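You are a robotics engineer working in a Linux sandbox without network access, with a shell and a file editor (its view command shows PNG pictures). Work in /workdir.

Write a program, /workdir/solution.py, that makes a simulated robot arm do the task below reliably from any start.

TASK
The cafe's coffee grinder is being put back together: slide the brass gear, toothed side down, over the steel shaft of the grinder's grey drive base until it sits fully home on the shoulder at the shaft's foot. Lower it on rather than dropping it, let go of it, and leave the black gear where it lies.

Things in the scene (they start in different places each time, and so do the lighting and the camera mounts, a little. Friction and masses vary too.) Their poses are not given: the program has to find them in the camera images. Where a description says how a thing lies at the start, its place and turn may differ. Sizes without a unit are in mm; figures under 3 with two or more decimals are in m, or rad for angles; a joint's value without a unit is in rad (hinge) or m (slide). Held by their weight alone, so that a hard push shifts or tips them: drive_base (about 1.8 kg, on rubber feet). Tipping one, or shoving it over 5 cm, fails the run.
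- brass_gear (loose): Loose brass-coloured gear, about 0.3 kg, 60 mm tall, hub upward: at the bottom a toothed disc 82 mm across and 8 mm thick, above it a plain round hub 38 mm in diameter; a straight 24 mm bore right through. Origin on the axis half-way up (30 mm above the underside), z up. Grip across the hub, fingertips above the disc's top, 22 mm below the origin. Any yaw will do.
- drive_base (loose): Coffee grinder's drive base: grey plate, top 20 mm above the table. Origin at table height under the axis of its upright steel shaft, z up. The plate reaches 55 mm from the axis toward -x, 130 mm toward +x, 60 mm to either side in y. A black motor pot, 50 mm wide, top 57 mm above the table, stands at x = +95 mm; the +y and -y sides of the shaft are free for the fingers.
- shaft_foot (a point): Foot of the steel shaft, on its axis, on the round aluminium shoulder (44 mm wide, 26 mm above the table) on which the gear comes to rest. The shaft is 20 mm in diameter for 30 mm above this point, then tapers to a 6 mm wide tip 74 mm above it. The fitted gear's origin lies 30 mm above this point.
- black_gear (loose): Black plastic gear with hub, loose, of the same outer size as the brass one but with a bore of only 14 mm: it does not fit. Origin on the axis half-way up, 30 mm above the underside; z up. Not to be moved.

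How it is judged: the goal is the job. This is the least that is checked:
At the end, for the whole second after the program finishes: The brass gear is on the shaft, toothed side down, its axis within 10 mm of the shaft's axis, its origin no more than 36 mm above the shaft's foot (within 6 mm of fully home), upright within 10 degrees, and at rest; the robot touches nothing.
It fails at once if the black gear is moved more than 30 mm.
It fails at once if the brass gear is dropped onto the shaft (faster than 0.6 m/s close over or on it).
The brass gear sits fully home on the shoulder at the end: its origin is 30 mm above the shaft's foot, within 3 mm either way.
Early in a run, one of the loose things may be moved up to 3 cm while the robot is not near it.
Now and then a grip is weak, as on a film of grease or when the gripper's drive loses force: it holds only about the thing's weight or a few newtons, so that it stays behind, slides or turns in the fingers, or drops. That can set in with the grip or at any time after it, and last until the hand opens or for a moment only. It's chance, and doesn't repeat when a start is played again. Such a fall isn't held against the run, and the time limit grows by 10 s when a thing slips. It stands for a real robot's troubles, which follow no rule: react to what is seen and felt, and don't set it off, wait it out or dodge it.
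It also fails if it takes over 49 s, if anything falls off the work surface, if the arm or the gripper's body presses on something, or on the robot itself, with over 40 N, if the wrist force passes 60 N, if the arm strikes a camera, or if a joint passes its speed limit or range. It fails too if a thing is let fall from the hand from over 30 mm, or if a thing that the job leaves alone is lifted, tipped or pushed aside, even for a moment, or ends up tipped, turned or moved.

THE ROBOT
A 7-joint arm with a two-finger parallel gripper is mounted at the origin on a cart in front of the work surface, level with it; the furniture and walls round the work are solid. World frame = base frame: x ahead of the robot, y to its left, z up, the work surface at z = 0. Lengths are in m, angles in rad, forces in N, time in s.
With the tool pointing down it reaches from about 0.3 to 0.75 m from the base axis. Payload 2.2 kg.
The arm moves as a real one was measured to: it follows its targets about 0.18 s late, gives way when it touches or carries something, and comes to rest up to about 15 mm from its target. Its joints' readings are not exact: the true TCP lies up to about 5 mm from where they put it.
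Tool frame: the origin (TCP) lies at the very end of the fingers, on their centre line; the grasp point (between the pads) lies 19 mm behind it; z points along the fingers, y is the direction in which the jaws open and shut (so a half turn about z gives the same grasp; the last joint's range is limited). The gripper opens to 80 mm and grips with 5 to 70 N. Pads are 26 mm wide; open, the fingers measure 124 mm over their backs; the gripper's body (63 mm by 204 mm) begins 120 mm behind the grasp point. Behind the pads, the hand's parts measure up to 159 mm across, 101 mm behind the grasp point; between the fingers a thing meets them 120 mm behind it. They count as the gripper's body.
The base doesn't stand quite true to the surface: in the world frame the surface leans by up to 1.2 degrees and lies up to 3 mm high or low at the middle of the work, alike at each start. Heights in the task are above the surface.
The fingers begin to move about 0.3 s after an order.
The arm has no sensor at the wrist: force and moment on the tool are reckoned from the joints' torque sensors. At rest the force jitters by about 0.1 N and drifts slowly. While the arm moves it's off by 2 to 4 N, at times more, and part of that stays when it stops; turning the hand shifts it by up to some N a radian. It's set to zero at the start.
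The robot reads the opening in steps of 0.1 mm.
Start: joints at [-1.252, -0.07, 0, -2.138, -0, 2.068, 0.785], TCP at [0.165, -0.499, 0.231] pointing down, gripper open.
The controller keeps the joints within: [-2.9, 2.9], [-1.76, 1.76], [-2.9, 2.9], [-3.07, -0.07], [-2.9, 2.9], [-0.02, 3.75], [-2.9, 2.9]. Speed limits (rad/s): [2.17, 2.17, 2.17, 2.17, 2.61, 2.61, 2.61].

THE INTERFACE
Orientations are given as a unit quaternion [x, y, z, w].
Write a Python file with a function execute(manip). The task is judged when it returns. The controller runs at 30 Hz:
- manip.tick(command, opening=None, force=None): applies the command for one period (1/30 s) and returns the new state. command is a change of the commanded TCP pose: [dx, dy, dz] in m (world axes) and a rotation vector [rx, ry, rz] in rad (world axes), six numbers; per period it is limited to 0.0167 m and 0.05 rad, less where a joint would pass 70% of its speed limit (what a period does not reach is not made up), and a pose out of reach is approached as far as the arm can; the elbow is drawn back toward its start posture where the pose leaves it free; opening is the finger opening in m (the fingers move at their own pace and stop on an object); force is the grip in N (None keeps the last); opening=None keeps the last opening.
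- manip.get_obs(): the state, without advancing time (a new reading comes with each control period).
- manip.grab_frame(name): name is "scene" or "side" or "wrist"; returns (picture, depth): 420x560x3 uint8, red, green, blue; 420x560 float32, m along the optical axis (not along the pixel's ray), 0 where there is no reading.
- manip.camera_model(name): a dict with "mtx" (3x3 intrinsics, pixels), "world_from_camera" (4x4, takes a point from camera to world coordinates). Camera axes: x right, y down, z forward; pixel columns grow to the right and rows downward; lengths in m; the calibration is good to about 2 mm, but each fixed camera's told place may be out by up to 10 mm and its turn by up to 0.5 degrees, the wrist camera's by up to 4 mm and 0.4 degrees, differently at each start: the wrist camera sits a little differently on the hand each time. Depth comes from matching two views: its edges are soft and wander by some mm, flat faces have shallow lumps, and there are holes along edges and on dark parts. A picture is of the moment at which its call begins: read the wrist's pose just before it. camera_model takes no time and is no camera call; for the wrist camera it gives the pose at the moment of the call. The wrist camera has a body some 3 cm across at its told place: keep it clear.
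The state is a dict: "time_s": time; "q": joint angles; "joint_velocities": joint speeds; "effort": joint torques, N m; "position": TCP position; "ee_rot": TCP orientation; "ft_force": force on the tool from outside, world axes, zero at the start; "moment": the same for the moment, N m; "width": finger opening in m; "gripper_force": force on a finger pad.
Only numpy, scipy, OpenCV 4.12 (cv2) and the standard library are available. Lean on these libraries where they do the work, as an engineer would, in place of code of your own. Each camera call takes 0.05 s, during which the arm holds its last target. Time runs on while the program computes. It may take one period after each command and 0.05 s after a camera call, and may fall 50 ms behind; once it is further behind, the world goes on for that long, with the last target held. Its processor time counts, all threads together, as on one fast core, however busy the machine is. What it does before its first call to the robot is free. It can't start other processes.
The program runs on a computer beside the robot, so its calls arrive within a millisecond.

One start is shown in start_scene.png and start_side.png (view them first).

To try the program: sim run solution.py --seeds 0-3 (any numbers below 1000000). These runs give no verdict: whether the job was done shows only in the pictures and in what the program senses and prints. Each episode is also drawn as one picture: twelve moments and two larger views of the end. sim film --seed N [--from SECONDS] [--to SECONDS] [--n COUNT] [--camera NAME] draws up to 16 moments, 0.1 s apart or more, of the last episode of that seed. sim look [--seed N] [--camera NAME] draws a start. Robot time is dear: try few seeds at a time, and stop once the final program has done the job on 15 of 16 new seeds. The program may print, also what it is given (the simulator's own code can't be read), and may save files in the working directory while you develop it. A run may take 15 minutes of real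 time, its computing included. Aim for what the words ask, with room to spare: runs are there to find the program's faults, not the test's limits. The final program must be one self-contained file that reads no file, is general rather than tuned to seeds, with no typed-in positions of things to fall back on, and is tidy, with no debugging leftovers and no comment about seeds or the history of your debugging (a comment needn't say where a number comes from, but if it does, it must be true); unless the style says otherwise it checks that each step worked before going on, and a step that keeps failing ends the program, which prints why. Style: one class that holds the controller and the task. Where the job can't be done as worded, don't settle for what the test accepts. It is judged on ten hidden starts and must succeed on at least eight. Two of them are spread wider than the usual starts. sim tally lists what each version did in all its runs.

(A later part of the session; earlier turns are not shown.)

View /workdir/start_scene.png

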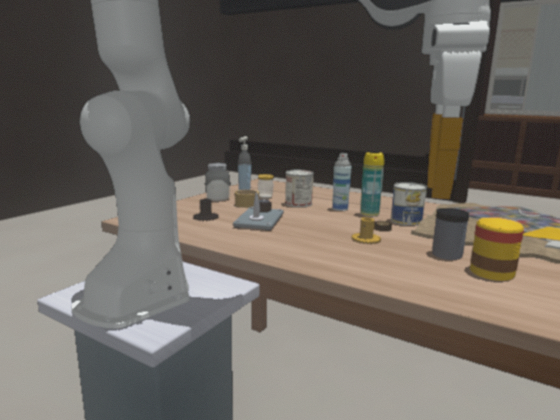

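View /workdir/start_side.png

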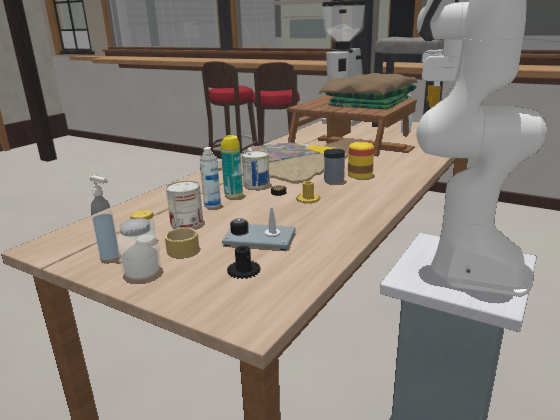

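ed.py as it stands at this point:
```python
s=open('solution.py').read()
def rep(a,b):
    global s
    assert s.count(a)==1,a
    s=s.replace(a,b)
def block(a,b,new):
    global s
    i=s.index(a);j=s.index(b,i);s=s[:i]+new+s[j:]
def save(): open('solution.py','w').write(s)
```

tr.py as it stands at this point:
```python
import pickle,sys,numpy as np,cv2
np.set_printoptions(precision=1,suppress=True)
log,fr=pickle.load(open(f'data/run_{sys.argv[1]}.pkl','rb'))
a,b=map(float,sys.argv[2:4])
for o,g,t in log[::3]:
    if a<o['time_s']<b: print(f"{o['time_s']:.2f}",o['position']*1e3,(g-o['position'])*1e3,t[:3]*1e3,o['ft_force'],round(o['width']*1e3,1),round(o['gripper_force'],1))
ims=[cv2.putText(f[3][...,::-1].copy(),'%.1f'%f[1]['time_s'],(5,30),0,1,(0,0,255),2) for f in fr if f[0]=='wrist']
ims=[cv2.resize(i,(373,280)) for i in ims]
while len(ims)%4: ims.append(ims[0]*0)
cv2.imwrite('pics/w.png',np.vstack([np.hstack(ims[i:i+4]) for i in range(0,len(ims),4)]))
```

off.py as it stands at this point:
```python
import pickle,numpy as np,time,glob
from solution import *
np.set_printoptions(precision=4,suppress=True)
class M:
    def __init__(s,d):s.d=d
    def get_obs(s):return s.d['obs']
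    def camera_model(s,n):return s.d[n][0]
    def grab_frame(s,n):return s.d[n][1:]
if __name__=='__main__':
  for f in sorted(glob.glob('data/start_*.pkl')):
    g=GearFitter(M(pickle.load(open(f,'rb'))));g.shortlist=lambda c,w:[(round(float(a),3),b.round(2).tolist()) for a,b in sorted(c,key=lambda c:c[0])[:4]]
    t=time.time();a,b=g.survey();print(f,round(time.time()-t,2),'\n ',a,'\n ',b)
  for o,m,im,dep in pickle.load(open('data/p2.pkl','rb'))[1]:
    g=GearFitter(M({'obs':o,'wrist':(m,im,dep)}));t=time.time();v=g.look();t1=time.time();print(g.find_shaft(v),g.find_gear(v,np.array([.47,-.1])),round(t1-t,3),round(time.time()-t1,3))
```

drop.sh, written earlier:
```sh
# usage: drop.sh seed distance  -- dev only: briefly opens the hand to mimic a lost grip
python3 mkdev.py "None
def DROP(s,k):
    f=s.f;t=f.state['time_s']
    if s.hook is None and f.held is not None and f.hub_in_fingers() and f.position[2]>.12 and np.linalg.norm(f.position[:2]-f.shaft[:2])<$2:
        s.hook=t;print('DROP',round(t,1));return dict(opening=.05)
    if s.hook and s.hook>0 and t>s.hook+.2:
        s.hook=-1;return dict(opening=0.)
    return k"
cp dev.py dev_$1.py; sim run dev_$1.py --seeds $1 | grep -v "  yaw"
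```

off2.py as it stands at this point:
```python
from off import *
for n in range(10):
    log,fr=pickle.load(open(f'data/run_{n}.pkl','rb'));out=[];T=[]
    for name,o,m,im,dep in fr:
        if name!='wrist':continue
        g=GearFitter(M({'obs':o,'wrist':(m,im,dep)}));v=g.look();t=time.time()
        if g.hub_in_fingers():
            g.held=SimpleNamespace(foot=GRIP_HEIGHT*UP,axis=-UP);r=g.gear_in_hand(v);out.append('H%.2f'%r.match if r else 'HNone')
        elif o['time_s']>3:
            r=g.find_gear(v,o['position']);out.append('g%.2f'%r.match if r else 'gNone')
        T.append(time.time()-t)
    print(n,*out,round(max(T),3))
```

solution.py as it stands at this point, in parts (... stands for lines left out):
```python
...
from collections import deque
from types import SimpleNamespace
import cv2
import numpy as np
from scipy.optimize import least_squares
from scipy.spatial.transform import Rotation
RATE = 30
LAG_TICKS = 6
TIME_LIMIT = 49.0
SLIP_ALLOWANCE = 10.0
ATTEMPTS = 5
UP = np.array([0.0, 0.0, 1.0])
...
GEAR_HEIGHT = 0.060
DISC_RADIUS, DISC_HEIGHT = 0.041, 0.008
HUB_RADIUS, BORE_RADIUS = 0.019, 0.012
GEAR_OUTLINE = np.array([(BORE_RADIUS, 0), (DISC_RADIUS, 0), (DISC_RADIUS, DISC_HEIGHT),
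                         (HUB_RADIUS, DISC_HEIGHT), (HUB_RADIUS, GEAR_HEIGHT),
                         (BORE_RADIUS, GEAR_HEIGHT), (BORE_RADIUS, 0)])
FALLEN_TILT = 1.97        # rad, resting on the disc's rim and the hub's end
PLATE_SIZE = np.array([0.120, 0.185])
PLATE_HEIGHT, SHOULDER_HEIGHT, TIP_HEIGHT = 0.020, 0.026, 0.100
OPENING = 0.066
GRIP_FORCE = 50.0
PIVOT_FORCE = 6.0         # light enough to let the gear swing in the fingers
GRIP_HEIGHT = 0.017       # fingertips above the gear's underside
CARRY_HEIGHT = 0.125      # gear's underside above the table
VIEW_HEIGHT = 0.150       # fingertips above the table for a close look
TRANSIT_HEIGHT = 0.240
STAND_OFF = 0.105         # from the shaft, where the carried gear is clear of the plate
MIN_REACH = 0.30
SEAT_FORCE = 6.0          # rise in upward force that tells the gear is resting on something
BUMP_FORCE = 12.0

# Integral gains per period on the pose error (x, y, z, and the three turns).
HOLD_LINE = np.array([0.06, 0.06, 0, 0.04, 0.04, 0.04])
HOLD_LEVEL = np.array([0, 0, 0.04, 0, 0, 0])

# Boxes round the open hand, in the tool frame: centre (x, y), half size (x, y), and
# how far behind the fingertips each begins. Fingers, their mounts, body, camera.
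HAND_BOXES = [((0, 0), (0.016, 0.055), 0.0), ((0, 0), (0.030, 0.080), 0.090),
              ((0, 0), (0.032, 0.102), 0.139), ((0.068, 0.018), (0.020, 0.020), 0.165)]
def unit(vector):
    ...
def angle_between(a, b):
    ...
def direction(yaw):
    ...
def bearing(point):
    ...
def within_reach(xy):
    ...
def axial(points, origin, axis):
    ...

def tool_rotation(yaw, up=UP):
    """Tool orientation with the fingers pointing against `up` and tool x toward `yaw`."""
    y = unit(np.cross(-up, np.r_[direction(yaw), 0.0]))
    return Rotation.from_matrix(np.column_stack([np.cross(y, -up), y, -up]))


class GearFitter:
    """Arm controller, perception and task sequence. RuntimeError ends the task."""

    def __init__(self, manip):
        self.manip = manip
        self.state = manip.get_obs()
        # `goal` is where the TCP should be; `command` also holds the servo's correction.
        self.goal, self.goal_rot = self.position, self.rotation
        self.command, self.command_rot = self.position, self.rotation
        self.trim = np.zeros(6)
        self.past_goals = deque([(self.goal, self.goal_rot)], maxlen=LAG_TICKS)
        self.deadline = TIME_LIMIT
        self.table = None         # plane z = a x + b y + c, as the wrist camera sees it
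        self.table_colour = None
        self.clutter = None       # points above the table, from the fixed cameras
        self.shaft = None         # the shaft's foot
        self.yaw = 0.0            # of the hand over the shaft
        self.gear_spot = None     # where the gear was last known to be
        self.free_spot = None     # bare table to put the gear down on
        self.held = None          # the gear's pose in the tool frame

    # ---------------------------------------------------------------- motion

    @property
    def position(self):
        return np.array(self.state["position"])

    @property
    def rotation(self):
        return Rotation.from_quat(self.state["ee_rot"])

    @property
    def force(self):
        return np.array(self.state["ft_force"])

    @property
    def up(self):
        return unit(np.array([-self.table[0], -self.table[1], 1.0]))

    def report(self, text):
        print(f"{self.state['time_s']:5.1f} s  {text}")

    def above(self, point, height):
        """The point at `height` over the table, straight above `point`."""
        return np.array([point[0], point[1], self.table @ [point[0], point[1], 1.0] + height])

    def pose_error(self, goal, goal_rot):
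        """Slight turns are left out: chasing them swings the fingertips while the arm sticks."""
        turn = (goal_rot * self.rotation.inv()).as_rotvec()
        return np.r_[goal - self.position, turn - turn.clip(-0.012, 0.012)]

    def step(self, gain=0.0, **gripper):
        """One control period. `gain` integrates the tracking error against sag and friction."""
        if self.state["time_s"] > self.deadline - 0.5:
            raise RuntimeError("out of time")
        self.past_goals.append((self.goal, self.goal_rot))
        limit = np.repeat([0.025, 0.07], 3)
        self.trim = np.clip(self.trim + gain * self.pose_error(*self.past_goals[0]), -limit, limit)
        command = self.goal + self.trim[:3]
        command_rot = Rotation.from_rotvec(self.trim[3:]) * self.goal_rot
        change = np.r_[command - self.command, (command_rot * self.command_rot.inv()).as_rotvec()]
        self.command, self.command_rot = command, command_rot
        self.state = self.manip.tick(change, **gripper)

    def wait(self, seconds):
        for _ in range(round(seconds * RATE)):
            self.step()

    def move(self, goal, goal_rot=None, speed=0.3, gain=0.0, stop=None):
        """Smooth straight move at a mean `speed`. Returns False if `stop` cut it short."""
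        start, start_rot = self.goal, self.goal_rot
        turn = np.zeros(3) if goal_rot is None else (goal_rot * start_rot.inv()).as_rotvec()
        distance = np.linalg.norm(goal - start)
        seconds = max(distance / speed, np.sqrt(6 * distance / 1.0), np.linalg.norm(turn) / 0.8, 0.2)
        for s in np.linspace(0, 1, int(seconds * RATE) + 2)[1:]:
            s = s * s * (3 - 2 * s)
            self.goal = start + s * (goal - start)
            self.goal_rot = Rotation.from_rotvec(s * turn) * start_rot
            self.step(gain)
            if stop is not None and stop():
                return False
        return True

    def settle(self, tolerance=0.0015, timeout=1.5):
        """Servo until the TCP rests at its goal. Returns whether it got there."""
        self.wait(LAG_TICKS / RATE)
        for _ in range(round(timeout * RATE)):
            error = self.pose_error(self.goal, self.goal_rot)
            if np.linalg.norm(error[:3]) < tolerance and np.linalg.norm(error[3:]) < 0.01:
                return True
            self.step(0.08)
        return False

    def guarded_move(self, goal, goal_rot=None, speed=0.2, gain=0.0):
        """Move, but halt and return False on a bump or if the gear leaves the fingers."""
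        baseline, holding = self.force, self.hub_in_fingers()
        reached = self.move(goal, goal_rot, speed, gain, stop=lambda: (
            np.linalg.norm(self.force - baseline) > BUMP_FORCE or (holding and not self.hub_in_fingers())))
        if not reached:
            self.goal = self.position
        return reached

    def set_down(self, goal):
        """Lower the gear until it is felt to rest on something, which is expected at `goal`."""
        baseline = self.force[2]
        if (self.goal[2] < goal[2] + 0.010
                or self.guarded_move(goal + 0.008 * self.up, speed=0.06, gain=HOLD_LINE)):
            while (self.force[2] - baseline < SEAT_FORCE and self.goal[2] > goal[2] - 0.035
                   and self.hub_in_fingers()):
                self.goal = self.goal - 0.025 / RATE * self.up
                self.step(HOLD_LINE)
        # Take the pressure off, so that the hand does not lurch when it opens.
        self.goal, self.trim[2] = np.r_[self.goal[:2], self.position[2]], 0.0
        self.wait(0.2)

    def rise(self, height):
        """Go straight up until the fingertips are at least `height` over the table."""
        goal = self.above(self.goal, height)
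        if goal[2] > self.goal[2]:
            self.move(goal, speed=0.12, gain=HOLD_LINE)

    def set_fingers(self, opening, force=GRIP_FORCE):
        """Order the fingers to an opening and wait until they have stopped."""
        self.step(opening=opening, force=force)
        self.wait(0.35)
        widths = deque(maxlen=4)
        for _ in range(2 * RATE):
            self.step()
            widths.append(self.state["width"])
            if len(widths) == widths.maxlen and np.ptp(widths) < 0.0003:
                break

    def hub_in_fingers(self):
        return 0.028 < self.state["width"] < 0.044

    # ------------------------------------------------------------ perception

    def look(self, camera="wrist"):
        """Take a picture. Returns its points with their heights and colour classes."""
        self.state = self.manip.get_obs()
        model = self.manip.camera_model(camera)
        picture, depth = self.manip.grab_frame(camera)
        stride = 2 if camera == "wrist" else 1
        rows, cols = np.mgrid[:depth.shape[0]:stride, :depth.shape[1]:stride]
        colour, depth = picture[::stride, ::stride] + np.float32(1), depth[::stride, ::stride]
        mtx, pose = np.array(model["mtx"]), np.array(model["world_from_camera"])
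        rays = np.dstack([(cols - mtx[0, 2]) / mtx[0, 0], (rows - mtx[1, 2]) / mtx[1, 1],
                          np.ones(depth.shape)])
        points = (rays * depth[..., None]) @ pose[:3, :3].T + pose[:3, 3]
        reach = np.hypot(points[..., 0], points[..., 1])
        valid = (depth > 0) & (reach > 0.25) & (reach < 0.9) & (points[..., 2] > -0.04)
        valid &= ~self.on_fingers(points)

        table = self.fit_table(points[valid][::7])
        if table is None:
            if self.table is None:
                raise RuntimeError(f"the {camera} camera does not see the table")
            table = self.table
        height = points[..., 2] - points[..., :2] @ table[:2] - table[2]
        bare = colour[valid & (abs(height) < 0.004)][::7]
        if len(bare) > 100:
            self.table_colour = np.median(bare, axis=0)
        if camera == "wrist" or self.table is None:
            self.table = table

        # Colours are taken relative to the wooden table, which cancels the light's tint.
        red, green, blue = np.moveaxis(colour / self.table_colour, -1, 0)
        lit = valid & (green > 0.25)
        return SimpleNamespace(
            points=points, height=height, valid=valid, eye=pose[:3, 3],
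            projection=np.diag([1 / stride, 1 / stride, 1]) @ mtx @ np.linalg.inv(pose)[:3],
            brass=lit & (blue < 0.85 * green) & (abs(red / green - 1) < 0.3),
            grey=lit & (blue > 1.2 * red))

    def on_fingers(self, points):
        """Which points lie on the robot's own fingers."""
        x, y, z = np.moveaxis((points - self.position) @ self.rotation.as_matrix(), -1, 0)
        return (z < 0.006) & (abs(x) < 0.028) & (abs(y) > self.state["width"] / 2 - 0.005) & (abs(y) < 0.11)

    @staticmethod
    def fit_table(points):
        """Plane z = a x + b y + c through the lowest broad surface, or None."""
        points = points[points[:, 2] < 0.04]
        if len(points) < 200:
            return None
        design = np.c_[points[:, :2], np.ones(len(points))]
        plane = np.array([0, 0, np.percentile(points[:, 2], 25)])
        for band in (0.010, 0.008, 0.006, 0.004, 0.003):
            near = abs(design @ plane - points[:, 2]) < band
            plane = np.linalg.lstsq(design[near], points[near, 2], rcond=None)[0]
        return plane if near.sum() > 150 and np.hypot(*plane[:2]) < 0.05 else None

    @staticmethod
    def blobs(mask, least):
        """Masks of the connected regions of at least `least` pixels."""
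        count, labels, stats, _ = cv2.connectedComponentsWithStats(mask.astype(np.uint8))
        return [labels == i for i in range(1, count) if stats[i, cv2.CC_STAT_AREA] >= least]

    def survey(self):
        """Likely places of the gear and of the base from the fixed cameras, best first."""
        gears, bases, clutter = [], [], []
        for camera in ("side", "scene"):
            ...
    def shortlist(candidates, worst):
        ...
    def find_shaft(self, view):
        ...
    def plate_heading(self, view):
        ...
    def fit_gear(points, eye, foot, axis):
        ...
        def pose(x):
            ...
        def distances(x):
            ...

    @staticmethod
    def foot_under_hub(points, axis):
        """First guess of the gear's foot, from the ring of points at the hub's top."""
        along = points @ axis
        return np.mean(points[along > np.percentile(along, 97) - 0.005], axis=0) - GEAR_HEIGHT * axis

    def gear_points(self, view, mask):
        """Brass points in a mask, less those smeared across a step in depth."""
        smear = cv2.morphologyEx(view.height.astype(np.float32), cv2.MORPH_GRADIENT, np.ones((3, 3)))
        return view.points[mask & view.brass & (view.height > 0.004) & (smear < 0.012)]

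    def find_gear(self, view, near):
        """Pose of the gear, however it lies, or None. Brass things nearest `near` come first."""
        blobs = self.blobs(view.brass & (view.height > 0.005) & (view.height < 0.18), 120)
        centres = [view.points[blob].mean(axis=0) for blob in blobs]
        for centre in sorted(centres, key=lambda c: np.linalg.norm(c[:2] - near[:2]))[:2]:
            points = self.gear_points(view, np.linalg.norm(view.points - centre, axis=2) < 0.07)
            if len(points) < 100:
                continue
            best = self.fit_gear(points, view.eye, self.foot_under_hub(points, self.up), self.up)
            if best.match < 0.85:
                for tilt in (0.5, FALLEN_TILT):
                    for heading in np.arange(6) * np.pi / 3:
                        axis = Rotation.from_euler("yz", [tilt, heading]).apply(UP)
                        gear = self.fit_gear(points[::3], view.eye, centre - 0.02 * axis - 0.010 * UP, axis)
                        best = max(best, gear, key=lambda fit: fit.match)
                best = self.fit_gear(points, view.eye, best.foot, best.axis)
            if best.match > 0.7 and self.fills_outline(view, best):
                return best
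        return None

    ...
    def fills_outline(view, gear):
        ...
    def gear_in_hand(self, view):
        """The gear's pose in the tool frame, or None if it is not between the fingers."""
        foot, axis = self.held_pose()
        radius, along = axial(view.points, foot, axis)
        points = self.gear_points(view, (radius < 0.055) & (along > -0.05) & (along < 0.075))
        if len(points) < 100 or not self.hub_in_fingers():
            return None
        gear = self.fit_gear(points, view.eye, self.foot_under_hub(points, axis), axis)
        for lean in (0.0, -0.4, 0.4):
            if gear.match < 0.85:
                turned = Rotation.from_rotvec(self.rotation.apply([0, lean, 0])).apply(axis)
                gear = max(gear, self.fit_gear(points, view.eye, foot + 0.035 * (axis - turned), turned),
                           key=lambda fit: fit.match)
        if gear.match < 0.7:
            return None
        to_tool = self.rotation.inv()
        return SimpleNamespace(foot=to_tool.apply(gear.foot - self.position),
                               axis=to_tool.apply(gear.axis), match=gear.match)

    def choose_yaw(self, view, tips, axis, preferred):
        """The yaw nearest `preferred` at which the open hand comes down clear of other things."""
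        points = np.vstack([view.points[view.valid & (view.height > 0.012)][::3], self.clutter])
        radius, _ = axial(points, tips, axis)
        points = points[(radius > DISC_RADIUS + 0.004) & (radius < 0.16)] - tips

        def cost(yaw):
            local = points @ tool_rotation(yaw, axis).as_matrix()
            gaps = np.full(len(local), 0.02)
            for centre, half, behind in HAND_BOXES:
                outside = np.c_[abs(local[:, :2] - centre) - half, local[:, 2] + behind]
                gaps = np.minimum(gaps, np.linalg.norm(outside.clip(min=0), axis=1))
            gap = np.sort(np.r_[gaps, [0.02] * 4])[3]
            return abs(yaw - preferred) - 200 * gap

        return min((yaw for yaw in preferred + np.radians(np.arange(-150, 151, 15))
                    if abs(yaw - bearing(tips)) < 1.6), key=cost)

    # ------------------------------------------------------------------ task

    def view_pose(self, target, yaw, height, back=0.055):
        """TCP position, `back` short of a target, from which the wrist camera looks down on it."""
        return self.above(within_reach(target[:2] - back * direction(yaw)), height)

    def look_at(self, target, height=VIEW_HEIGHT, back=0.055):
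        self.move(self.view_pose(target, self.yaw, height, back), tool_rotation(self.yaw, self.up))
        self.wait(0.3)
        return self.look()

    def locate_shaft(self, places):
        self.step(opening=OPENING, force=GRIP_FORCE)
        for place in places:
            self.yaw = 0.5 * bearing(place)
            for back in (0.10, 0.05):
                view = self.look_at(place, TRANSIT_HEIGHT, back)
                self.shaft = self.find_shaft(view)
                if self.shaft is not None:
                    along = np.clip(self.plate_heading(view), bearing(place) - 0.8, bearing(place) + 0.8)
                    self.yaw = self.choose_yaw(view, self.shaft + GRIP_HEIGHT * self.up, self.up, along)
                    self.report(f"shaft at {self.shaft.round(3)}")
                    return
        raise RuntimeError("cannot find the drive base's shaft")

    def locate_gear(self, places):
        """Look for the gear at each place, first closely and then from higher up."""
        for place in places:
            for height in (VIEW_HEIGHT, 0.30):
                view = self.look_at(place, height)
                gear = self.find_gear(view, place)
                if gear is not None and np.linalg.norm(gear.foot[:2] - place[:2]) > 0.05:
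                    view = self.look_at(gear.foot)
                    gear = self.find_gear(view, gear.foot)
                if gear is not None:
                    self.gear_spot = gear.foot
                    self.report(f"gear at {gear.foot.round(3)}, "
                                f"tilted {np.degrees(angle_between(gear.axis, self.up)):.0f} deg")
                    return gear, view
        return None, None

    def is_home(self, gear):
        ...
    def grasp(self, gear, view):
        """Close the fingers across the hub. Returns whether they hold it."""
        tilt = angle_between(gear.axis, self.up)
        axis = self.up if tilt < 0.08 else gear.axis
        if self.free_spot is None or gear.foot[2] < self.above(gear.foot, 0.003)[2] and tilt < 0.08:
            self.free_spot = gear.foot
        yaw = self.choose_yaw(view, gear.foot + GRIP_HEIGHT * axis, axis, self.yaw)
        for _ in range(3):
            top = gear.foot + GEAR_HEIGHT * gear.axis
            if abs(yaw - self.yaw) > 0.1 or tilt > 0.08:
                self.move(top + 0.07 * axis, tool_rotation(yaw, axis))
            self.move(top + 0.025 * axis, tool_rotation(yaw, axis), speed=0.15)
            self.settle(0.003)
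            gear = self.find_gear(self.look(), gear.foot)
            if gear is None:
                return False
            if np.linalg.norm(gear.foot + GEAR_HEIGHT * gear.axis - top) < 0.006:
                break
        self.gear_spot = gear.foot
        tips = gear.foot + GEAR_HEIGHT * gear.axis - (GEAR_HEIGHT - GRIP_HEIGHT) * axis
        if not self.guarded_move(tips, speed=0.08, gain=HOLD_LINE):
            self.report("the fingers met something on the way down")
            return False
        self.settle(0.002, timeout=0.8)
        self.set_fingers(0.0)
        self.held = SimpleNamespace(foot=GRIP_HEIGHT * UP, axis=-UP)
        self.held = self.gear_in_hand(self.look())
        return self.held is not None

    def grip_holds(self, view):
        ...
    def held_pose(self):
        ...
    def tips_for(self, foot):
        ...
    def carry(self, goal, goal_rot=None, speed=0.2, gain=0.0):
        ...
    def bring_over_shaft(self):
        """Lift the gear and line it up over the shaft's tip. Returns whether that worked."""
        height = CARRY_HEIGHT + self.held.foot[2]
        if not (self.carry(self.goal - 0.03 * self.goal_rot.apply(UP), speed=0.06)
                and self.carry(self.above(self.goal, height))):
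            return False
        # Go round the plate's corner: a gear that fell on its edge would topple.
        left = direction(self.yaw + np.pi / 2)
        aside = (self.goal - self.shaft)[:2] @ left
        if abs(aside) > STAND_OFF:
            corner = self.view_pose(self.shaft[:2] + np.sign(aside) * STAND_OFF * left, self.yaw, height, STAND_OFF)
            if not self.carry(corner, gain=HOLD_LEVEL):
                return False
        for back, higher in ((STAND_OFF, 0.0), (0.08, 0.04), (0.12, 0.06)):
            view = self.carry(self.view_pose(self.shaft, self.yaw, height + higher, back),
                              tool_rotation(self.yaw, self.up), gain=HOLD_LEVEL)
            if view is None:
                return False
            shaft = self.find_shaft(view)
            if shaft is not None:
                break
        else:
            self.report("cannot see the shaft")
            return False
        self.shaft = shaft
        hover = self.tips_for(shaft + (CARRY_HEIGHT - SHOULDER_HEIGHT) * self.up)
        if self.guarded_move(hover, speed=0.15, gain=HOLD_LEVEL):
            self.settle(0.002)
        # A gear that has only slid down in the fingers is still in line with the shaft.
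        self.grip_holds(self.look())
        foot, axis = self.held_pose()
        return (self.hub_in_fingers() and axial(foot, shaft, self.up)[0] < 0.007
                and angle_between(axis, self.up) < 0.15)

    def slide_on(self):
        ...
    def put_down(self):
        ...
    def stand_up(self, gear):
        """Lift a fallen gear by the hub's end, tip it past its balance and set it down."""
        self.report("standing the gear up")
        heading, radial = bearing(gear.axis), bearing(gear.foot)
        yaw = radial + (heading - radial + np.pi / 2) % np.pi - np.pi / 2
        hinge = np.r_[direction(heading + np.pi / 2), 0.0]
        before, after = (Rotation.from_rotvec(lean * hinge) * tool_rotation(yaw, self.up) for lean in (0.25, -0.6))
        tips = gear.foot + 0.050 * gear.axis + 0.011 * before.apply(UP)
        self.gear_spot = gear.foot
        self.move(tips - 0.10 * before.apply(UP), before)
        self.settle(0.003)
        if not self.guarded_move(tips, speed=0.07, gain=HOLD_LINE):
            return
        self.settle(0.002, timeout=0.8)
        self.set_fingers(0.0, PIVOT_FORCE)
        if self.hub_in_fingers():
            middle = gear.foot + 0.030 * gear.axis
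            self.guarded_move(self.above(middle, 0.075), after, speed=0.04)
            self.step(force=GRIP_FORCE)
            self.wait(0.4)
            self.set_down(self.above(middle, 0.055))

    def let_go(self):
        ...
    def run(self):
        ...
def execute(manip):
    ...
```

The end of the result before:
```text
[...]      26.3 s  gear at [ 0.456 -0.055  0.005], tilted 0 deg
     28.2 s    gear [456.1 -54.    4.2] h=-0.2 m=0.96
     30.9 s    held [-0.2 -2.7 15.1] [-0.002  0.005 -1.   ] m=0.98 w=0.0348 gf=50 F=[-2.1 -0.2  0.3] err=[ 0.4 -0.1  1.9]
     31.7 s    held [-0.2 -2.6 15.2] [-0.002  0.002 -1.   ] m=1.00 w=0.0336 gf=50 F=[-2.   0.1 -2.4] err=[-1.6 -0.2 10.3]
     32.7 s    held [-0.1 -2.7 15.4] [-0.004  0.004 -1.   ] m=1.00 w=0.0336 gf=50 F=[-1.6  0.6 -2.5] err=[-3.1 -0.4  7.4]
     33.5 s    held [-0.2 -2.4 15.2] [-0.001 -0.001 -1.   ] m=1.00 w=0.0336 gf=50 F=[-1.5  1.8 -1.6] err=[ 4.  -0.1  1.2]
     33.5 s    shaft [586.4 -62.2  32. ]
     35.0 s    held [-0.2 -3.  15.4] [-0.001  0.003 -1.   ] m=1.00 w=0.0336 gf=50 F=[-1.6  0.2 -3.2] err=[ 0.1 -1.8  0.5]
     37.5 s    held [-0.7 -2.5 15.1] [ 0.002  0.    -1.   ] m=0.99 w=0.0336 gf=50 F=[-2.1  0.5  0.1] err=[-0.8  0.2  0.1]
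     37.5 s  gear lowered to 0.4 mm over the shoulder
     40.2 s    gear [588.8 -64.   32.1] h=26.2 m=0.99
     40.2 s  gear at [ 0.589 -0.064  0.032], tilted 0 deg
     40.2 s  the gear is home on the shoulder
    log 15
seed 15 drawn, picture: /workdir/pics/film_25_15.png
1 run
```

```bash
cd /workdir; sim film --seed 14 --from 22.8 --to 29.4 --n 16 --camera side; python3 - <<'E'
import pickle,numpy as np
np.set_printoptions(precision=2,suppress=True)
log,fr=pickle.load(open('data/run_14.pkl','rb'))
for o,g,t in log[-85::6]:print(round(o['time_s'],1),o['position'],g,o['q'],o['ft_force'])
E
ls -t pics|head -1
```

```text
picture: /workdir/pics/part_1_14.png
26.4 [ 0.35 -0.13  0.15] [ 0.31 -0.13  0.15] [-0.25 -0.45 -0.1  -2.73 -0.08  2.29  0.72] [ 1.22 -0.22 -0.69]
26.6 [ 0.33 -0.13  0.15] [ 0.3  -0.13  0.15] [-0.27 -0.51 -0.1  -2.78 -0.08  2.28  0.7 ] [ 0.96 -0.42 -0.39]
27.0 [ 0.33 -0.13  0.15] [ 0.3  -0.13  0.15] [-0.27 -0.53 -0.1  -2.79 -0.08  2.28  0.7 ] [ 1.08 -0.2  -0.45]
27.2 [ 0.33 -0.13  0.15] [ 0.3  -0.14  0.13] [-0.28 -0.53 -0.11 -2.81 -0.08  2.3   0.65] [2.1  0.96 0.77]
27.4 [ 0.32 -0.14  0.13] [ 0.29 -0.15  0.11] [-0.28 -0.56 -0.21 -2.91 -0.09  2.45  0.44] [ 2.56  1.1  -0.56]
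27.6 [ 0.31 -0.16  0.11] [ 0.29 -0.15  0.11] [-0.27 -0.6  -0.36 -3.01 -0.14  2.59  0.23] [-0.29 -0.7  -1.41]
27.8 [ 0.3  -0.16  0.11] [ 0.29 -0.15  0.11] [-0.26 -0.63 -0.42 -3.04 -0.18  2.62  0.19] [-0.75  0.46 -0.26]
28.0 [ 0.3  -0.16  0.11] [ 0.29 -0.15  0.11] [-0.15 -0.67 -0.59 -3.04 -0.42  2.61  0.28] [ 0.48 -0.08 -0.61]
28.2 [ 0.29 -0.16  0.11] [ 0.29 -0.15  0.11] [-0.01 -0.79 -0.82 -3.05 -0.72  2.52  0.47] [ 0.37  0.01 -0.17]
28.4 [ 0.29 -0.15  0.11] [ 0.29 -0.15  0.11] [ 0.09 -0.92 -0.96 -3.05 -0.88  2.41  0.59] [-0.32  0.14 -0.27]
28.6 [ 0.29 -0.14  0.11] [ 0.29 -0.15  0.1 ] [ 0.13 -1.   -1.02 -3.06 -0.94  2.36  0.64] [ 0.22  0.56 -0.16]
28.8 [ 0.29 -0.14  0.11] [ 0.3  -0.15  0.09] [ 0.14 -1.01 -1.05 -3.06 -0.97  2.36  0.66] [ 0.85 -0.05 -0.13]
29.0 [ 0.3  -0.14  0.1 ] [ 0.3  -0.15  0.07] [ 0.17 -0.98 -1.12 -3.06 -1.03  2.41  0.67] [ 0.85 -0.2   0.13]
29.2 [ 0.3  -0.13  0.08] [ 0.31 -0.15  0.05] [ 0.21 -0.9  -1.18 -3.05 -1.06  2.5   0.7 ] [ 0.65 -0.14  0.79]
29.4 [ 0.31 -0.13  0.07] [ 0.31 -0.14  0.03] [ 0.3  -0.78 -1.24 -3.02 -1.07  2.61  0.73] [0.2  0.23 0.21]
part_1_14.png
```

View /workdir/pics/part_1_14.png

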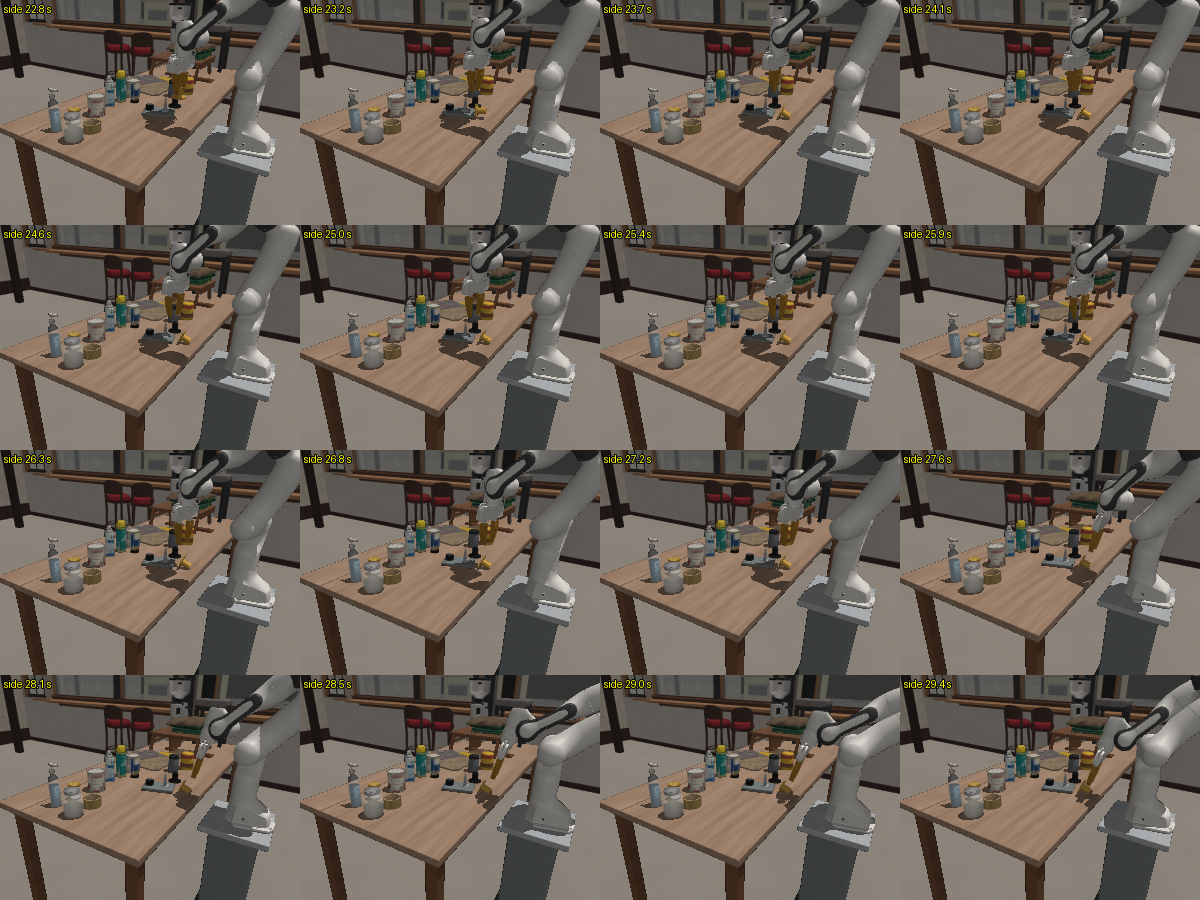

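```bash
cd /workdir; python3 - <<'E'
from ed import *
rep('''class GearFitter:''','''def safe_lean(tips, up):
    """Direction from fingertips to wrist, as near `up` as keeps the wrist off the robot's column."""
    for share in (1.0, 0.75, 0.5, 0.25):
        lean = unit(share * up + (1 - share) * UP)
        if np.linalg.norm((tips + WRIST_LENGTH * lean)[:2]) > MIN_REACH + 0.02:
            return lean
    return UP


class GearFitter:''')
rep("MIN_REACH = 0.30\n","MIN_REACH = 0.30\nWRIST_LENGTH = 0.36       # fingertips to wrist joint, roughly\nELBOW_STOP = -3.02        # rad\n")
rep('''            raise RuntimeError("out of time")
''','''            raise RuntimeError("out of time")
        if self.state["q"][3] < ELBOW_STOP:
            raise RuntimeError("the arm would fold up against itself")
''')
rep("else gear.axis\n","else safe_lean(gear.foot, gear.axis)\n")
block("        hinge = np.r_[","        self.gear_spot = gear.foot\n        self.move(tips - 0.10",'''        grip = gear.foot + 0.050 * gear.axis
        before, after = (tool_rotation(yaw, safe_lean(grip, unit(np.r_[slope * direction(heading), 1.0])))
                         for slope in (0.25, -0.7))
        tips = grip + 0.011 * before.apply(UP)
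''')
block("        gear = self.fit_gear(points, view.eye, self.foot_under_hub(points, axis), axis)","        if gear.match < 0.7",'''        guesses = [(foot, axis), (self.foot_under_hub(points, axis), axis)]
        for swing in (-0.4, 0.4):
            swung = Rotation.from_rotvec(self.rotation.apply([0, swing, 0])).apply(axis)
            guesses.append((foot + 0.035 * (axis - swung), swung))
        fits = []
        for guess in guesses:
            fits.append(self.fit_gear(points, view.eye, *guess))
            if fits[-1].match > 0.97:
                break
        gear = max(fits, key=lambda fit: fit.match)
''')
save()
E
sed -i 's/for n in range(10)/for n in (2,4,8,14,15)/' off2.py; python3 off2.py; bash drop.sh 14 0.085
```

```text
2 g0.97 g0.98 H0.97 H1.00 H1.00 H1.00 H1.00 H0.99 g0.99 0.023
4 g0.93 g0.98 H0.98 H1.00 H1.00 H1.00 H1.00 H0.99 g0.96 0.059
8 g0.96 g0.97 H1.00 H0.98 g0.96 g0.98 H0.98 H0.99 H1.00 H1.00 H1.00 H0.99 g0.98 0.043
14 g0.95 g0.98 H0.98 H0.98 g0.96 g0.97 H0.98 H1.00 H1.00 H1.00 H1.00 g1.00 g0.98 g0.97 0.305
15 g0.95 g0.97 H0.98 H1.00 H1.00 g0.97 g0.96 H0.99 H1.00 H1.00 H1.00 H1.00 g1.00 g0.96 g0.96 H0.98 H1.00 H1.00 H1.00 H1.00 H0.99 g0.99 0.085
seed 14: ran (21.58 s, 0.17 s of it while the program computed)
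  peaks (forces smoothed over 0.04 s; joint_speed as a share of its limit): {'wrist_N': 5.36, 'joint_speed': 0.42}
  printed:
      2.1 s    shaft [ 471.5 -135.6   28.1]
      2.1 s  shaft at [ 0.471 -0.136  0.028]
      3.9 s    gear [392.5 172.8   1.3] h=-0.0 m=0.95
      3.9 s  gear at [0.393 0.173 0.001], tilted 0 deg
      5.2 s    gear [392.1 172.9   0.7] h=-0.2 m=0.98
      7.9 s    held [-2.7  1.9 18.3] [-0.006  0.005 -1.   ] m=0.98 w=0.0344 gf=50 F=[-1.4  0.1  2.1] err=[-2.4 -0.8 -1.5]
      8.7 s    held [-2.4  2.  18.3] [-0.008  0.004 -1.   ] m=1.00 w=0.0344 gf=50 F=[-0.2  0.7 -3.8] err=[-3.1  1.1 14.4]
      9.7 s    held [-2.4  2.  18.3] [-0.01   0.001 -1.   ] m=1.00 w=0.0344 gf=50 F=[-0.4  0.5 -3.2] err=[-2.2  4.2 11.5]
     11.0 s    held [-2.5  2.  18.2] [-0.006  0.004 -1.   ] m=1.00 w=0.0344 gf=50 F=[ 0.7  1.4 -4.3] err=[-5.5 -3.3  1.1]
     12.1 s    held [-2.5  1.7 18.3] [-0.006  0.007 -1.   ] m=1.00 w=0.0344 gf=50 F=[ 0.3  0.7 -5.5] err=[-5.7 -1.8 -0.3]
     12.1 s    shaft [ 457.9 -129.3   28.4]
    DROP 12.4
     12.9 s    held None w=0.0466 gf=0 F=[-0.1  1.3  0.5] err=[0. 0. 0.]
     12.9 s  the gear has slipped
     15.2 s    gear None
     16.5 s    gear None
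     18.7 s    gear None
     20.2 s    gear None
     20.2 s  stopped: cannot find the brass gear
    log 16
seed 14 drawn, picture: /workdir/pics/film_26_14.png
1 run
```

```bash
cd /workdir; python3 tr.py 16 0 0
```

View /workdir/pics/w.png

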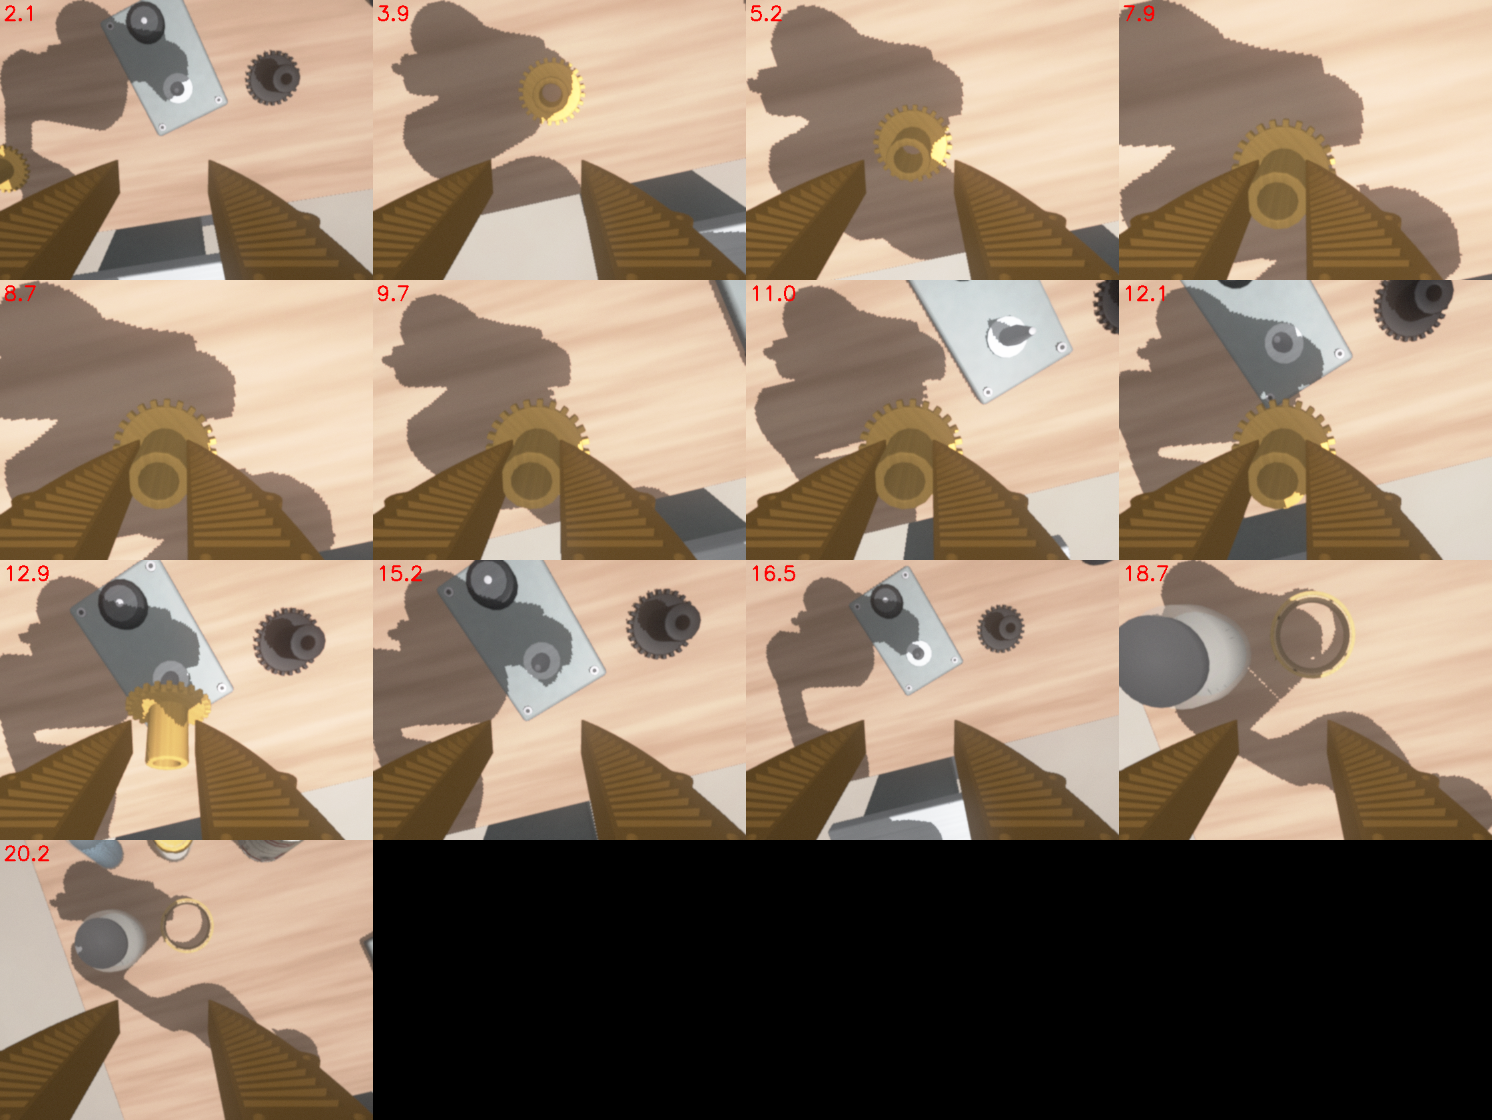

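```bash
cd /workdir; cat > off5.py <<'E'
from off import *
for n in (0,1,2,8,10,11,14,15,16):
    log,fr=pickle.load(open(f'data/run_{n}.pkl','rb'))
    g=GearFitter(M({'obs':fr[0][1],**{f[0]:f[2:] for f in fr[:2]}}));g.survey()
    name,o,m,im,dep=fr[2];g.manip=M({'obs':o,'wrist':(m,im,dep)});v=g.look();g.shaft=g.find_shaft(v);h=g.plate_heading(v)
    print(n,np.degrees([h,g.choose_yaw(v,g.shaft+GRIP_HEIGHT*g.up,g.up,h),bearing(g.shaft)]), np.degrees(bearing(Rotation.from_quat(log[-1][0]['ee_rot']).apply([1,0,0]))))
cv2.imwrite('pics/w.png',np.hstack([f[3][...,::-1] for f in fr if f[0]!='wrist'][2:]))
E
python3 off5.py
```

View /workdir/pics/w.png

```text
0 [-20.8061 -20.8061   0.308 ] -0.621561481892237
1 [21.7064 21.7064 20.3057] 11.233618208862676
2 [4.6808 4.6808 1.7115] 1.1646407248395494
8 [-17.1917 -17.1917   3.5953] 0.6624084347130462
10 [-15.1517 -15.1517   0.5809] 1.6157343625486869
11 [-20.3338   9.6662  -9.6667] 8.840193590188838
14 [ 17.447  -12.553  -16.0496] 8.335025885807015
15 [-19.4877 -19.4877  -6.5086] -18.9762347981779
16 [ 17.447  -12.553  -16.0496] -13.708019701491974
```

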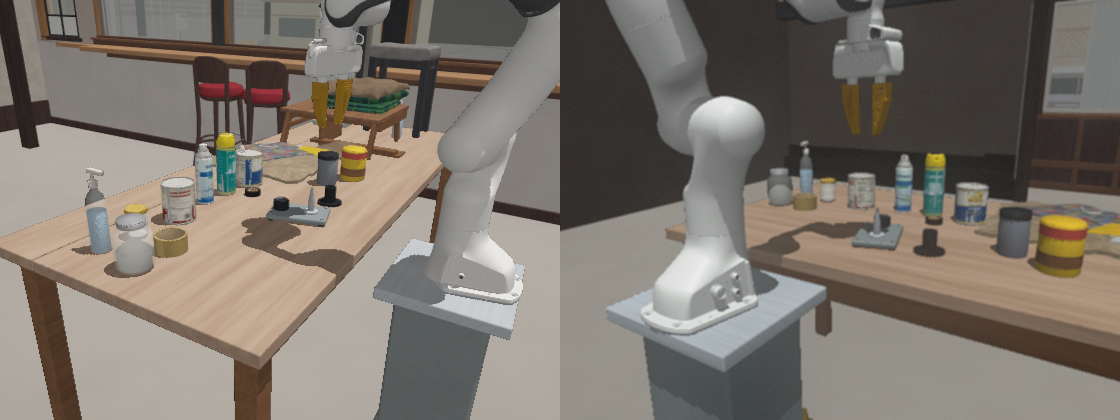

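```bash
cd /workdir; python3 - <<'E'
from ed import *
block("        # Go round the plate's corner","            if view is None:",'''        # Come in over the plate's long edge, from the gear's own side, and look at the shaft first.
        left = direction(self.heading + np.pi / 2)
        beside = self.shaft[:2] + np.copysign(STAND_OFF, (self.goal - self.shaft)[:2] @ left) * left
        for place, back, higher in ((beside, 0.03, 0.0), (self.shaft, 0.08, 0.04), (self.shaft, 0.11, 0.08)):
            view = self.carry(self.view_pose(place, height + higher, back),
                              tool_rotation(self.yaw, self.up), gain=HOLD_LEVEL)
''')
rep("def view_pose(self, target, yaw, height, back=0.055):","def view_pose(self, target, height, back):")
rep("back * direction(yaw)), height)","back * direction(self.yaw)), height)")
rep("self.view_pose(target, self.yaw, height, back)","self.view_pose(target, height, back)")
rep('''                    along = np.clip(self.plate_heading(view), bearing''','''                    self.heading = self.plate_heading(view)
                    along = np.clip(self.heading, bearing''')
rep("        self.yaw = 0.0  ","        self.heading = 0.0        # of the plate's long side\n        self.yaw = 0.0  ")
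rep("STAND_OFF = 0.105 ","STAND_OFF = 0.108 ")
block("    def gear_points(","    def find_gear",'''    @staticmethod
    def gear_points(view, mask):
        return view.points[mask & view.brass & view.sharp & (view.height > 0.004)]

''')
rep('''        lit = valid &''','''        step = cv2.morphologyEx(height.astype(np.float32), cv2.MORPH_GRADIENT, np.ones((3, 3)))
        lit = valid &''')
rep('''            brass=lit''','''            sharp=valid & (step < 0.012),  # not smeared across an edge in depth
            brass=lit''')
rep("view.points[view.valid & (view.height > 0.012)][::3]","view.points[view.sharp & (view.height > 0.012)][::2]")
save()
E
python3 off5.py;  bash drop.sh 14 0.06; bash drop.sh 16 0.1; bash drop.sh 17 0.08
```

```text
0 [-20.8061 -20.8061   0.308 ] -0.621561481892237
1 [21.7064 21.7064 20.3057] 11.233618208862676
2 [4.6808 4.6808 1.7115] 1.1646407248395494
8 [-17.1917 -17.1917   3.5953] 0.6624084347130462
10 [-15.1517 -15.1517   0.5809] 1.6157343625486869
11 [-20.3338 -20.3338  -9.6667] 8.840193590188838
14 [ 17.447   17.447  -16.0496] 8.335025885807015
15 [-19.4877 -19.4877  -6.5086] -18.9762347981779
16 [ 17.447   17.447  -16.0496] -13.708019701491974
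seed 14: ran (16.08 s)
  peaks (forces smoothed over 0.04 s; joint_speed as a share of its limit): {'wrist_N': 5.37, 'joint_speed': 0.28}
  printed:
      2.1 s    shaft [ 471.5 -135.6   28.1]
      2.1 s  shaft at [ 0.471 -0.136  0.028]
      3.8 s    gear [393.1 171.4   1. ] h=-0.1 m=0.94
      3.8 s  gear at [0.393 0.171 0.001], tilted 0 deg
      5.1 s    gear [393.1 171.9   0.9] h=-0.1 m=0.97
      7.0 s    held [-1.3  2.3 18. ] [-0.008 -0.005 -1.   ] m=1.00 w=0.0350 gf=50 F=[-0.4  0.4  2.4] err=[-0.7 -1.5 -1.1]
      7.8 s    held [-1.4  2.2 18. ] [-0.008 -0.004 -1.   ] m=1.00 w=0.0350 gf=50 F=[ 0.1  0.1 -5.1] err=[-2.6  0.5 12.5]
      8.8 s    held [-1.1  2.  18. ] [-0.012 -0.002 -1.   ] m=1.00 w=0.0350 gf=50 F=[-0.1  0.8 -3.5] err=[-5.4  2.   8.8]
     10.2 s    held [-1.   1.7 18. ] [-0.015  0.005 -1.   ] m=1.00 w=0.0350 gf=50 F=[ 0.4  0.5 -4.5] err=[-5.  -5.3  2. ]
     10.2 s    shaft [ 461.7 -128.1   29. ]
    DROP 10.8
     12.1 s    held None w=0.0005 gf=0 F=[ 0.5  0.7 -1.4] err=[ 0.8 -0.  -1.7]
     12.1 s  the gear has slipped
     14.7 s    gear [ 457.9 -131.1   28.1] h=26.3 m=0.98
     14.7 s  gear at [ 0.458 -0.131  0.028], tilted 0 deg
     14.7 s  the gear is home on the shoulder
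    log 17
seed 14 drawn, picture: /workdir/pics/film_27_14.png
1 run
seed 16: ran (19.97 s, 0.14 s of it while the program computed)
  peaks (forces smoothed over 0.04 s; joint_speed as a share of its limit): {'wrist_N': 4.05, 'joint_speed': 0.3}
  printed:
      2.5 s    shaft [573.   5.  30.]
      2.5 s  shaft at [0.573 0.005 0.03 ]
      4.1 s    gear [ 414.6 -143.5    2. ] h=-0.3 m=0.97
      4.1 s  gear at [ 0.415 -0.144  0.002], tilted 0 deg
      5.6 s    gear [ 416.4 -142.6    2.8] h=-0.1 m=0.98
      7.5 s    held [-0.5  0.9 17.1] [-0.004 -0.006 -1.   ] m=0.99 w=0.0353 gf=50 F=[ 1.5  0.8 -0. ] err=[-1.  -0.1 -0.3]
      8.3 s    held [-0.5  0.8 17.2] [-0.001 -0.005 -1.   ] m=1.00 w=0.0353 gf=50 F=[ 1.7  1.3 -3.2] err=[-3.7  1.6 10.8]
      9.3 s    held [-0.2  0.7 17.3] [-0.007 -0.004 -1.   ] m=1.00 w=0.0353 gf=50 F=[ 1.9  1.1 -1.5] err=[-4.4  4.4  7.5]
     10.4 s    held [-0.2  0.8 17.3] [-0.008 -0.007 -1.   ] m=1.00 w=0.0353 gf=50 F=[ 2.   1.4 -3.7] err=[2.7 1.1 4.2]
     10.4 s    shaft [571.1   6.9  28.9]
    DROP 10.9
     11.3 s    held None w=0.0446 gf=0 F=[ 2.9  1.7 -0.5] err=[0. 0. 0.]
     11.3 s  the gear has slipped
     13.2 s    held None w=0.0005 gf=0 F=[2.3 0.3 0.3] err=[-8.9  2.  -3.3]
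     13.2 s  the gear has slipped
     15.6 s    gear None
     17.0 s    gear [566.5  -0.7  26.6] h=26.1 m=0.86
     18.6 s    gear [576.7   9.7  30.9] h=26.5 m=0.97
     18.6 s  gear at [0.577 0.01  0.031], tilted 0 deg
     18.6 s  the gear is home on the shoulder
    log 18
seed 16 drawn, picture: /workdir/pics/film_28_16.png
1 run
seed 17: ran (16.23 s, 0.05 s of it while the program computed)
  peaks (forces smoothed over 0.04 s; joint_speed as a share of its limit): {'wrist_N': 4.46, 'joint_speed': 0.27}
  printed:
      2.3 s    shaft [ 575.  -111.2   32.6]
      2.3 s  shaft at [ 0.575 -0.111  0.033]
      4.1 s    gear [443.4 173.7   4.8] h=-0.2 m=0.96
      4.1 s  gear at [0.443 0.174 0.005], tilted 0 deg
      5.6 s    gear [443.1 173.9   4.4] h=-0.1 m=0.97
      7.5 s    held [-2.5  0.7 17.3] [-0.007  0.001 -1.   ] m=0.99 w=0.0350 gf=50 F=[-1.4 -1.2  3.1] err=[-2.3 -0.7 -0.2]
      8.2 s    held [-2.3  0.6 17.5] [-0.013  0.004 -1.   ] m=1.00 w=0.0350 gf=50 F=[-0.4 -1.2 -1.7] err=[-5.4  1.1 11.1]
      9.3 s    held [-2.3  0.7 17.5] [-0.015  0.002 -1.   ] m=1.00 w=0.0350 gf=50 F=[-0.8  0.6 -1.5] err=[-6.5  2.2  7.6]
     10.7 s    held [-2.3  0.7 17.5] [-0.014  0.002 -1.   ] m=1.00 w=0.0350 gf=50 F=[-0.6 -2.2 -2.5] err=[2.  2.8 2.3]
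     10.7 s    shaft [593.6 -89.6  34.1]
    DROP 11.1
     12.2 s    held None w=0.0005 gf=0 F=[-0.2 -1.5  1.3] err=[ 0.4 -0.9 -1.7]
     12.2 s  the gear has slipped
     14.9 s    gear [590.1 -92.3  32.9] h=26.2 m=0.98
     14.9 s  gear at [ 0.59  -0.092  0.033], tilted 0 deg
     14.9 s  the gear is home on the shoulder
    log 19
seed 17 drawn, picture: /workdir/pics/film_29_17.png
1 run
```

```bash
cd /workdir; cat > edge.sh <<'E'
python3 mkdev.py; cat >> dev.py <<F
_b=Dev.slide_on
def slide_on(s):
    if hasattr(s,'done'): return _b(s)
    s.done=1; left=direction(s.heading+np.pi/2); side=np.sign((s.free_spot-s.shaft)[:2]@left)
    s.move(s.goal+np.r_[side*$2*left,0]); s.wait(.3); print('DROP'); s.set_fingers(.05); s.set_fingers(0); s.deadline=59; return False
Dev.slide_on=slide_on
F
cp dev.py dev_e.py; sim run dev_e.py --seeds $1 | grep -v "  yaw\|held"
E
bash edge.sh 18-19 0.08
```

```text
seed 18: ran (35.68 s)
  peaks (forces smoothed over 0.04 s; joint_speed as a share of its limit): {'wrist_N': 6.93, 'joint_speed': 0.44}
  printed:
      2.5 s    shaft [557.7  30.3  30.6]
      2.5 s  shaft at [0.558 0.03  0.031]
      4.1 s    gear [450.9 229.4   4.2] h=-0.1 m=0.97
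      4.1 s  gear at [0.451 0.229 0.004], tilted 0 deg
      5.7 s    gear [448.8 228.8   3.5] h=-0.1 m=0.97
     11.3 s    shaft [560.9  35.1  32.3]
    DROP
     18.3 s    gear [583.1 145.1   5.1] h=-0.3 m=0.94
     18.3 s  gear at [0.583 0.145 0.005], tilted 0 deg
     21.4 s    gear [585.7 143.7   5.2] h=-0.1 m=0.98
     27.4 s    shaft [561.2  34.4  32.2]
     31.6 s  gear lowered to 0.6 mm over the shoulder
     34.3 s    gear [560.3  35.5  31.6] h=26.4 m=0.99
     34.3 s  gear at [0.56  0.036 0.032], tilted 0 deg
     34.3 s  the gear is home on the shoulder
    log 20
seed 19: ran (36.5 s, 0.05 s of it while the program computed)
  peaks (forces smoothed over 0.04 s; joint_speed as a share of its limit): {'wrist_N': 7.86, 'joint_speed': 0.48}
  printed:
      2.6 s    shaft [527.8  57.8  28.3]
      2.6 s  shaft at [0.528 0.058 0.028]
      4.5 s    gear [466.1 380.3   2.8] h=-0.2 m=0.95
      4.5 s  gear at [0.466 0.38  0.003], tilted 0 deg
      6.0 s    gear [465.5 380.6   1.9] h=-0.1 m=0.96
     11.1 s    shaft [531.   62.5  29.7]
    DROP
     18.2 s    gear [561.9 158.2   3.1] h=-0.2 m=0.94
     18.2 s  gear at [0.562 0.158 0.003], tilted 0 deg
     21.7 s    gear [561.2 156.8   2.7] h=-0.1 m=0.97
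     28.4 s    shaft [530.6  62.6  29.6]
     32.4 s  gear lowered to 0.6 mm over the shoulder
     35.1 s    gear [528.1  61.5  29.3] h=26.3 m=0.99
     35.1 s  gear at [0.528 0.061 0.029], tilted 0 deg
     35.1 s  the gear is home on the shoulder
    log 21
seed 18 drawn, picture: /workdir/pics/film_31_18.png
seed 19 drawn, picture: /workdir/pics/film_31_19.png
2 run
```

```bash
cd /workdir; bash edge.sh 20-21 0.035
```

```text
seed 20: ran (46.42 s, 0.23 s of it while the program computed)
  peaks (forces smoothed over 0.04 s; joint_speed as a share of its limit): {'wrist_N': 9.55, 'joint_speed': 0.64}
  printed:
      2.2 s    shaft [419.2 -39.9  28.5]
      2.2 s  shaft at [ 0.419 -0.04   0.029]
      4.1 s    gear [416.1 316.8   2.7] h=-0.2 m=0.94
      4.1 s  gear at [0.416 0.317 0.003], tilted 0 deg
      5.4 s    gear [415.9 315.1   2.6] h=-0.1 m=0.98
     11.4 s    shaft [424.8 -35.7  30. ]
    DROP
     18.7 s    gear [479.4 152.6  48.6] h=47.1 m=0.78
     20.1 s    gear [486.4 151.7  43.9] h=40.3 m=0.95
     20.1 s  gear at [0.486 0.152 0.044], tilted 114 deg
     20.1 s  standing the gear up
     32.0 s    gear [478.4 155.8   3.4] h=-0.1 m=0.94
     32.0 s  gear at [0.478 0.156 0.003], tilted 0 deg
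     33.4 s    gear [479.4 156.7   3.3] h=-0.1 m=0.97
     38.2 s    shaft [425.7 -35.5  30. ]
     42.3 s  gear lowered to 0.5 mm over the shoulder
     45.0 s    gear [423.3 -37.2  29.1] h=26.2 m=0.97
     45.0 s  gear at [ 0.423 -0.037  0.029], tilted 0 deg
     45.0 s  the gear is home on the shoulder
    log 23
seed 21: ran (37.59 s, 0.06 s of it while the program computed)
  peaks (forces smoothed over 0.04 s; joint_speed as a share of its limit): {'wrist_N': 6.96, 'joint_speed': 0.46}
  printed:
      2.2 s    shaft [535.6 -69.3  30.8]
      2.2 s  shaft at [ 0.536 -0.069  0.031]
      4.2 s    gear [502.4 350.6   5.1] h=-0.2 m=0.96
      4.2 s  gear at [0.502 0.351 0.005], tilted 0 deg
      5.8 s    gear [500.7 349.2   4.1] h=-0.2 m=0.97
     12.1 s    shaft [561.1 -65.1  32.8]
    DROP
     18.8 s    gear [595.1  33.    4.3] h=-0.3 m=0.98
     19.8 s    gear [596.2  33.6   5.4] h=-0.4 m=0.95
     19.8 s  gear at [0.596 0.034 0.005], tilted 0 deg
     23.0 s    gear [597.6  36.3   4.9] h=-0.2 m=0.96
     29.3 s    shaft [561.9 -66.7  32.8]
     33.5 s  gear lowered to 0.3 mm over the shoulder
     36.2 s    gear [558.5 -68.3  31.4] h=26.1 m=0.97
     36.2 s  gear at [ 0.559 -0.068  0.031], tilted 0 deg
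     36.2 s  the gear is home on the shoulder
    log 22
seed 20 drawn, picture: /workdir/pics/film_33_20.png
seed 21 drawn, picture: /workdir/pics/film_33_21.png
2 run
```

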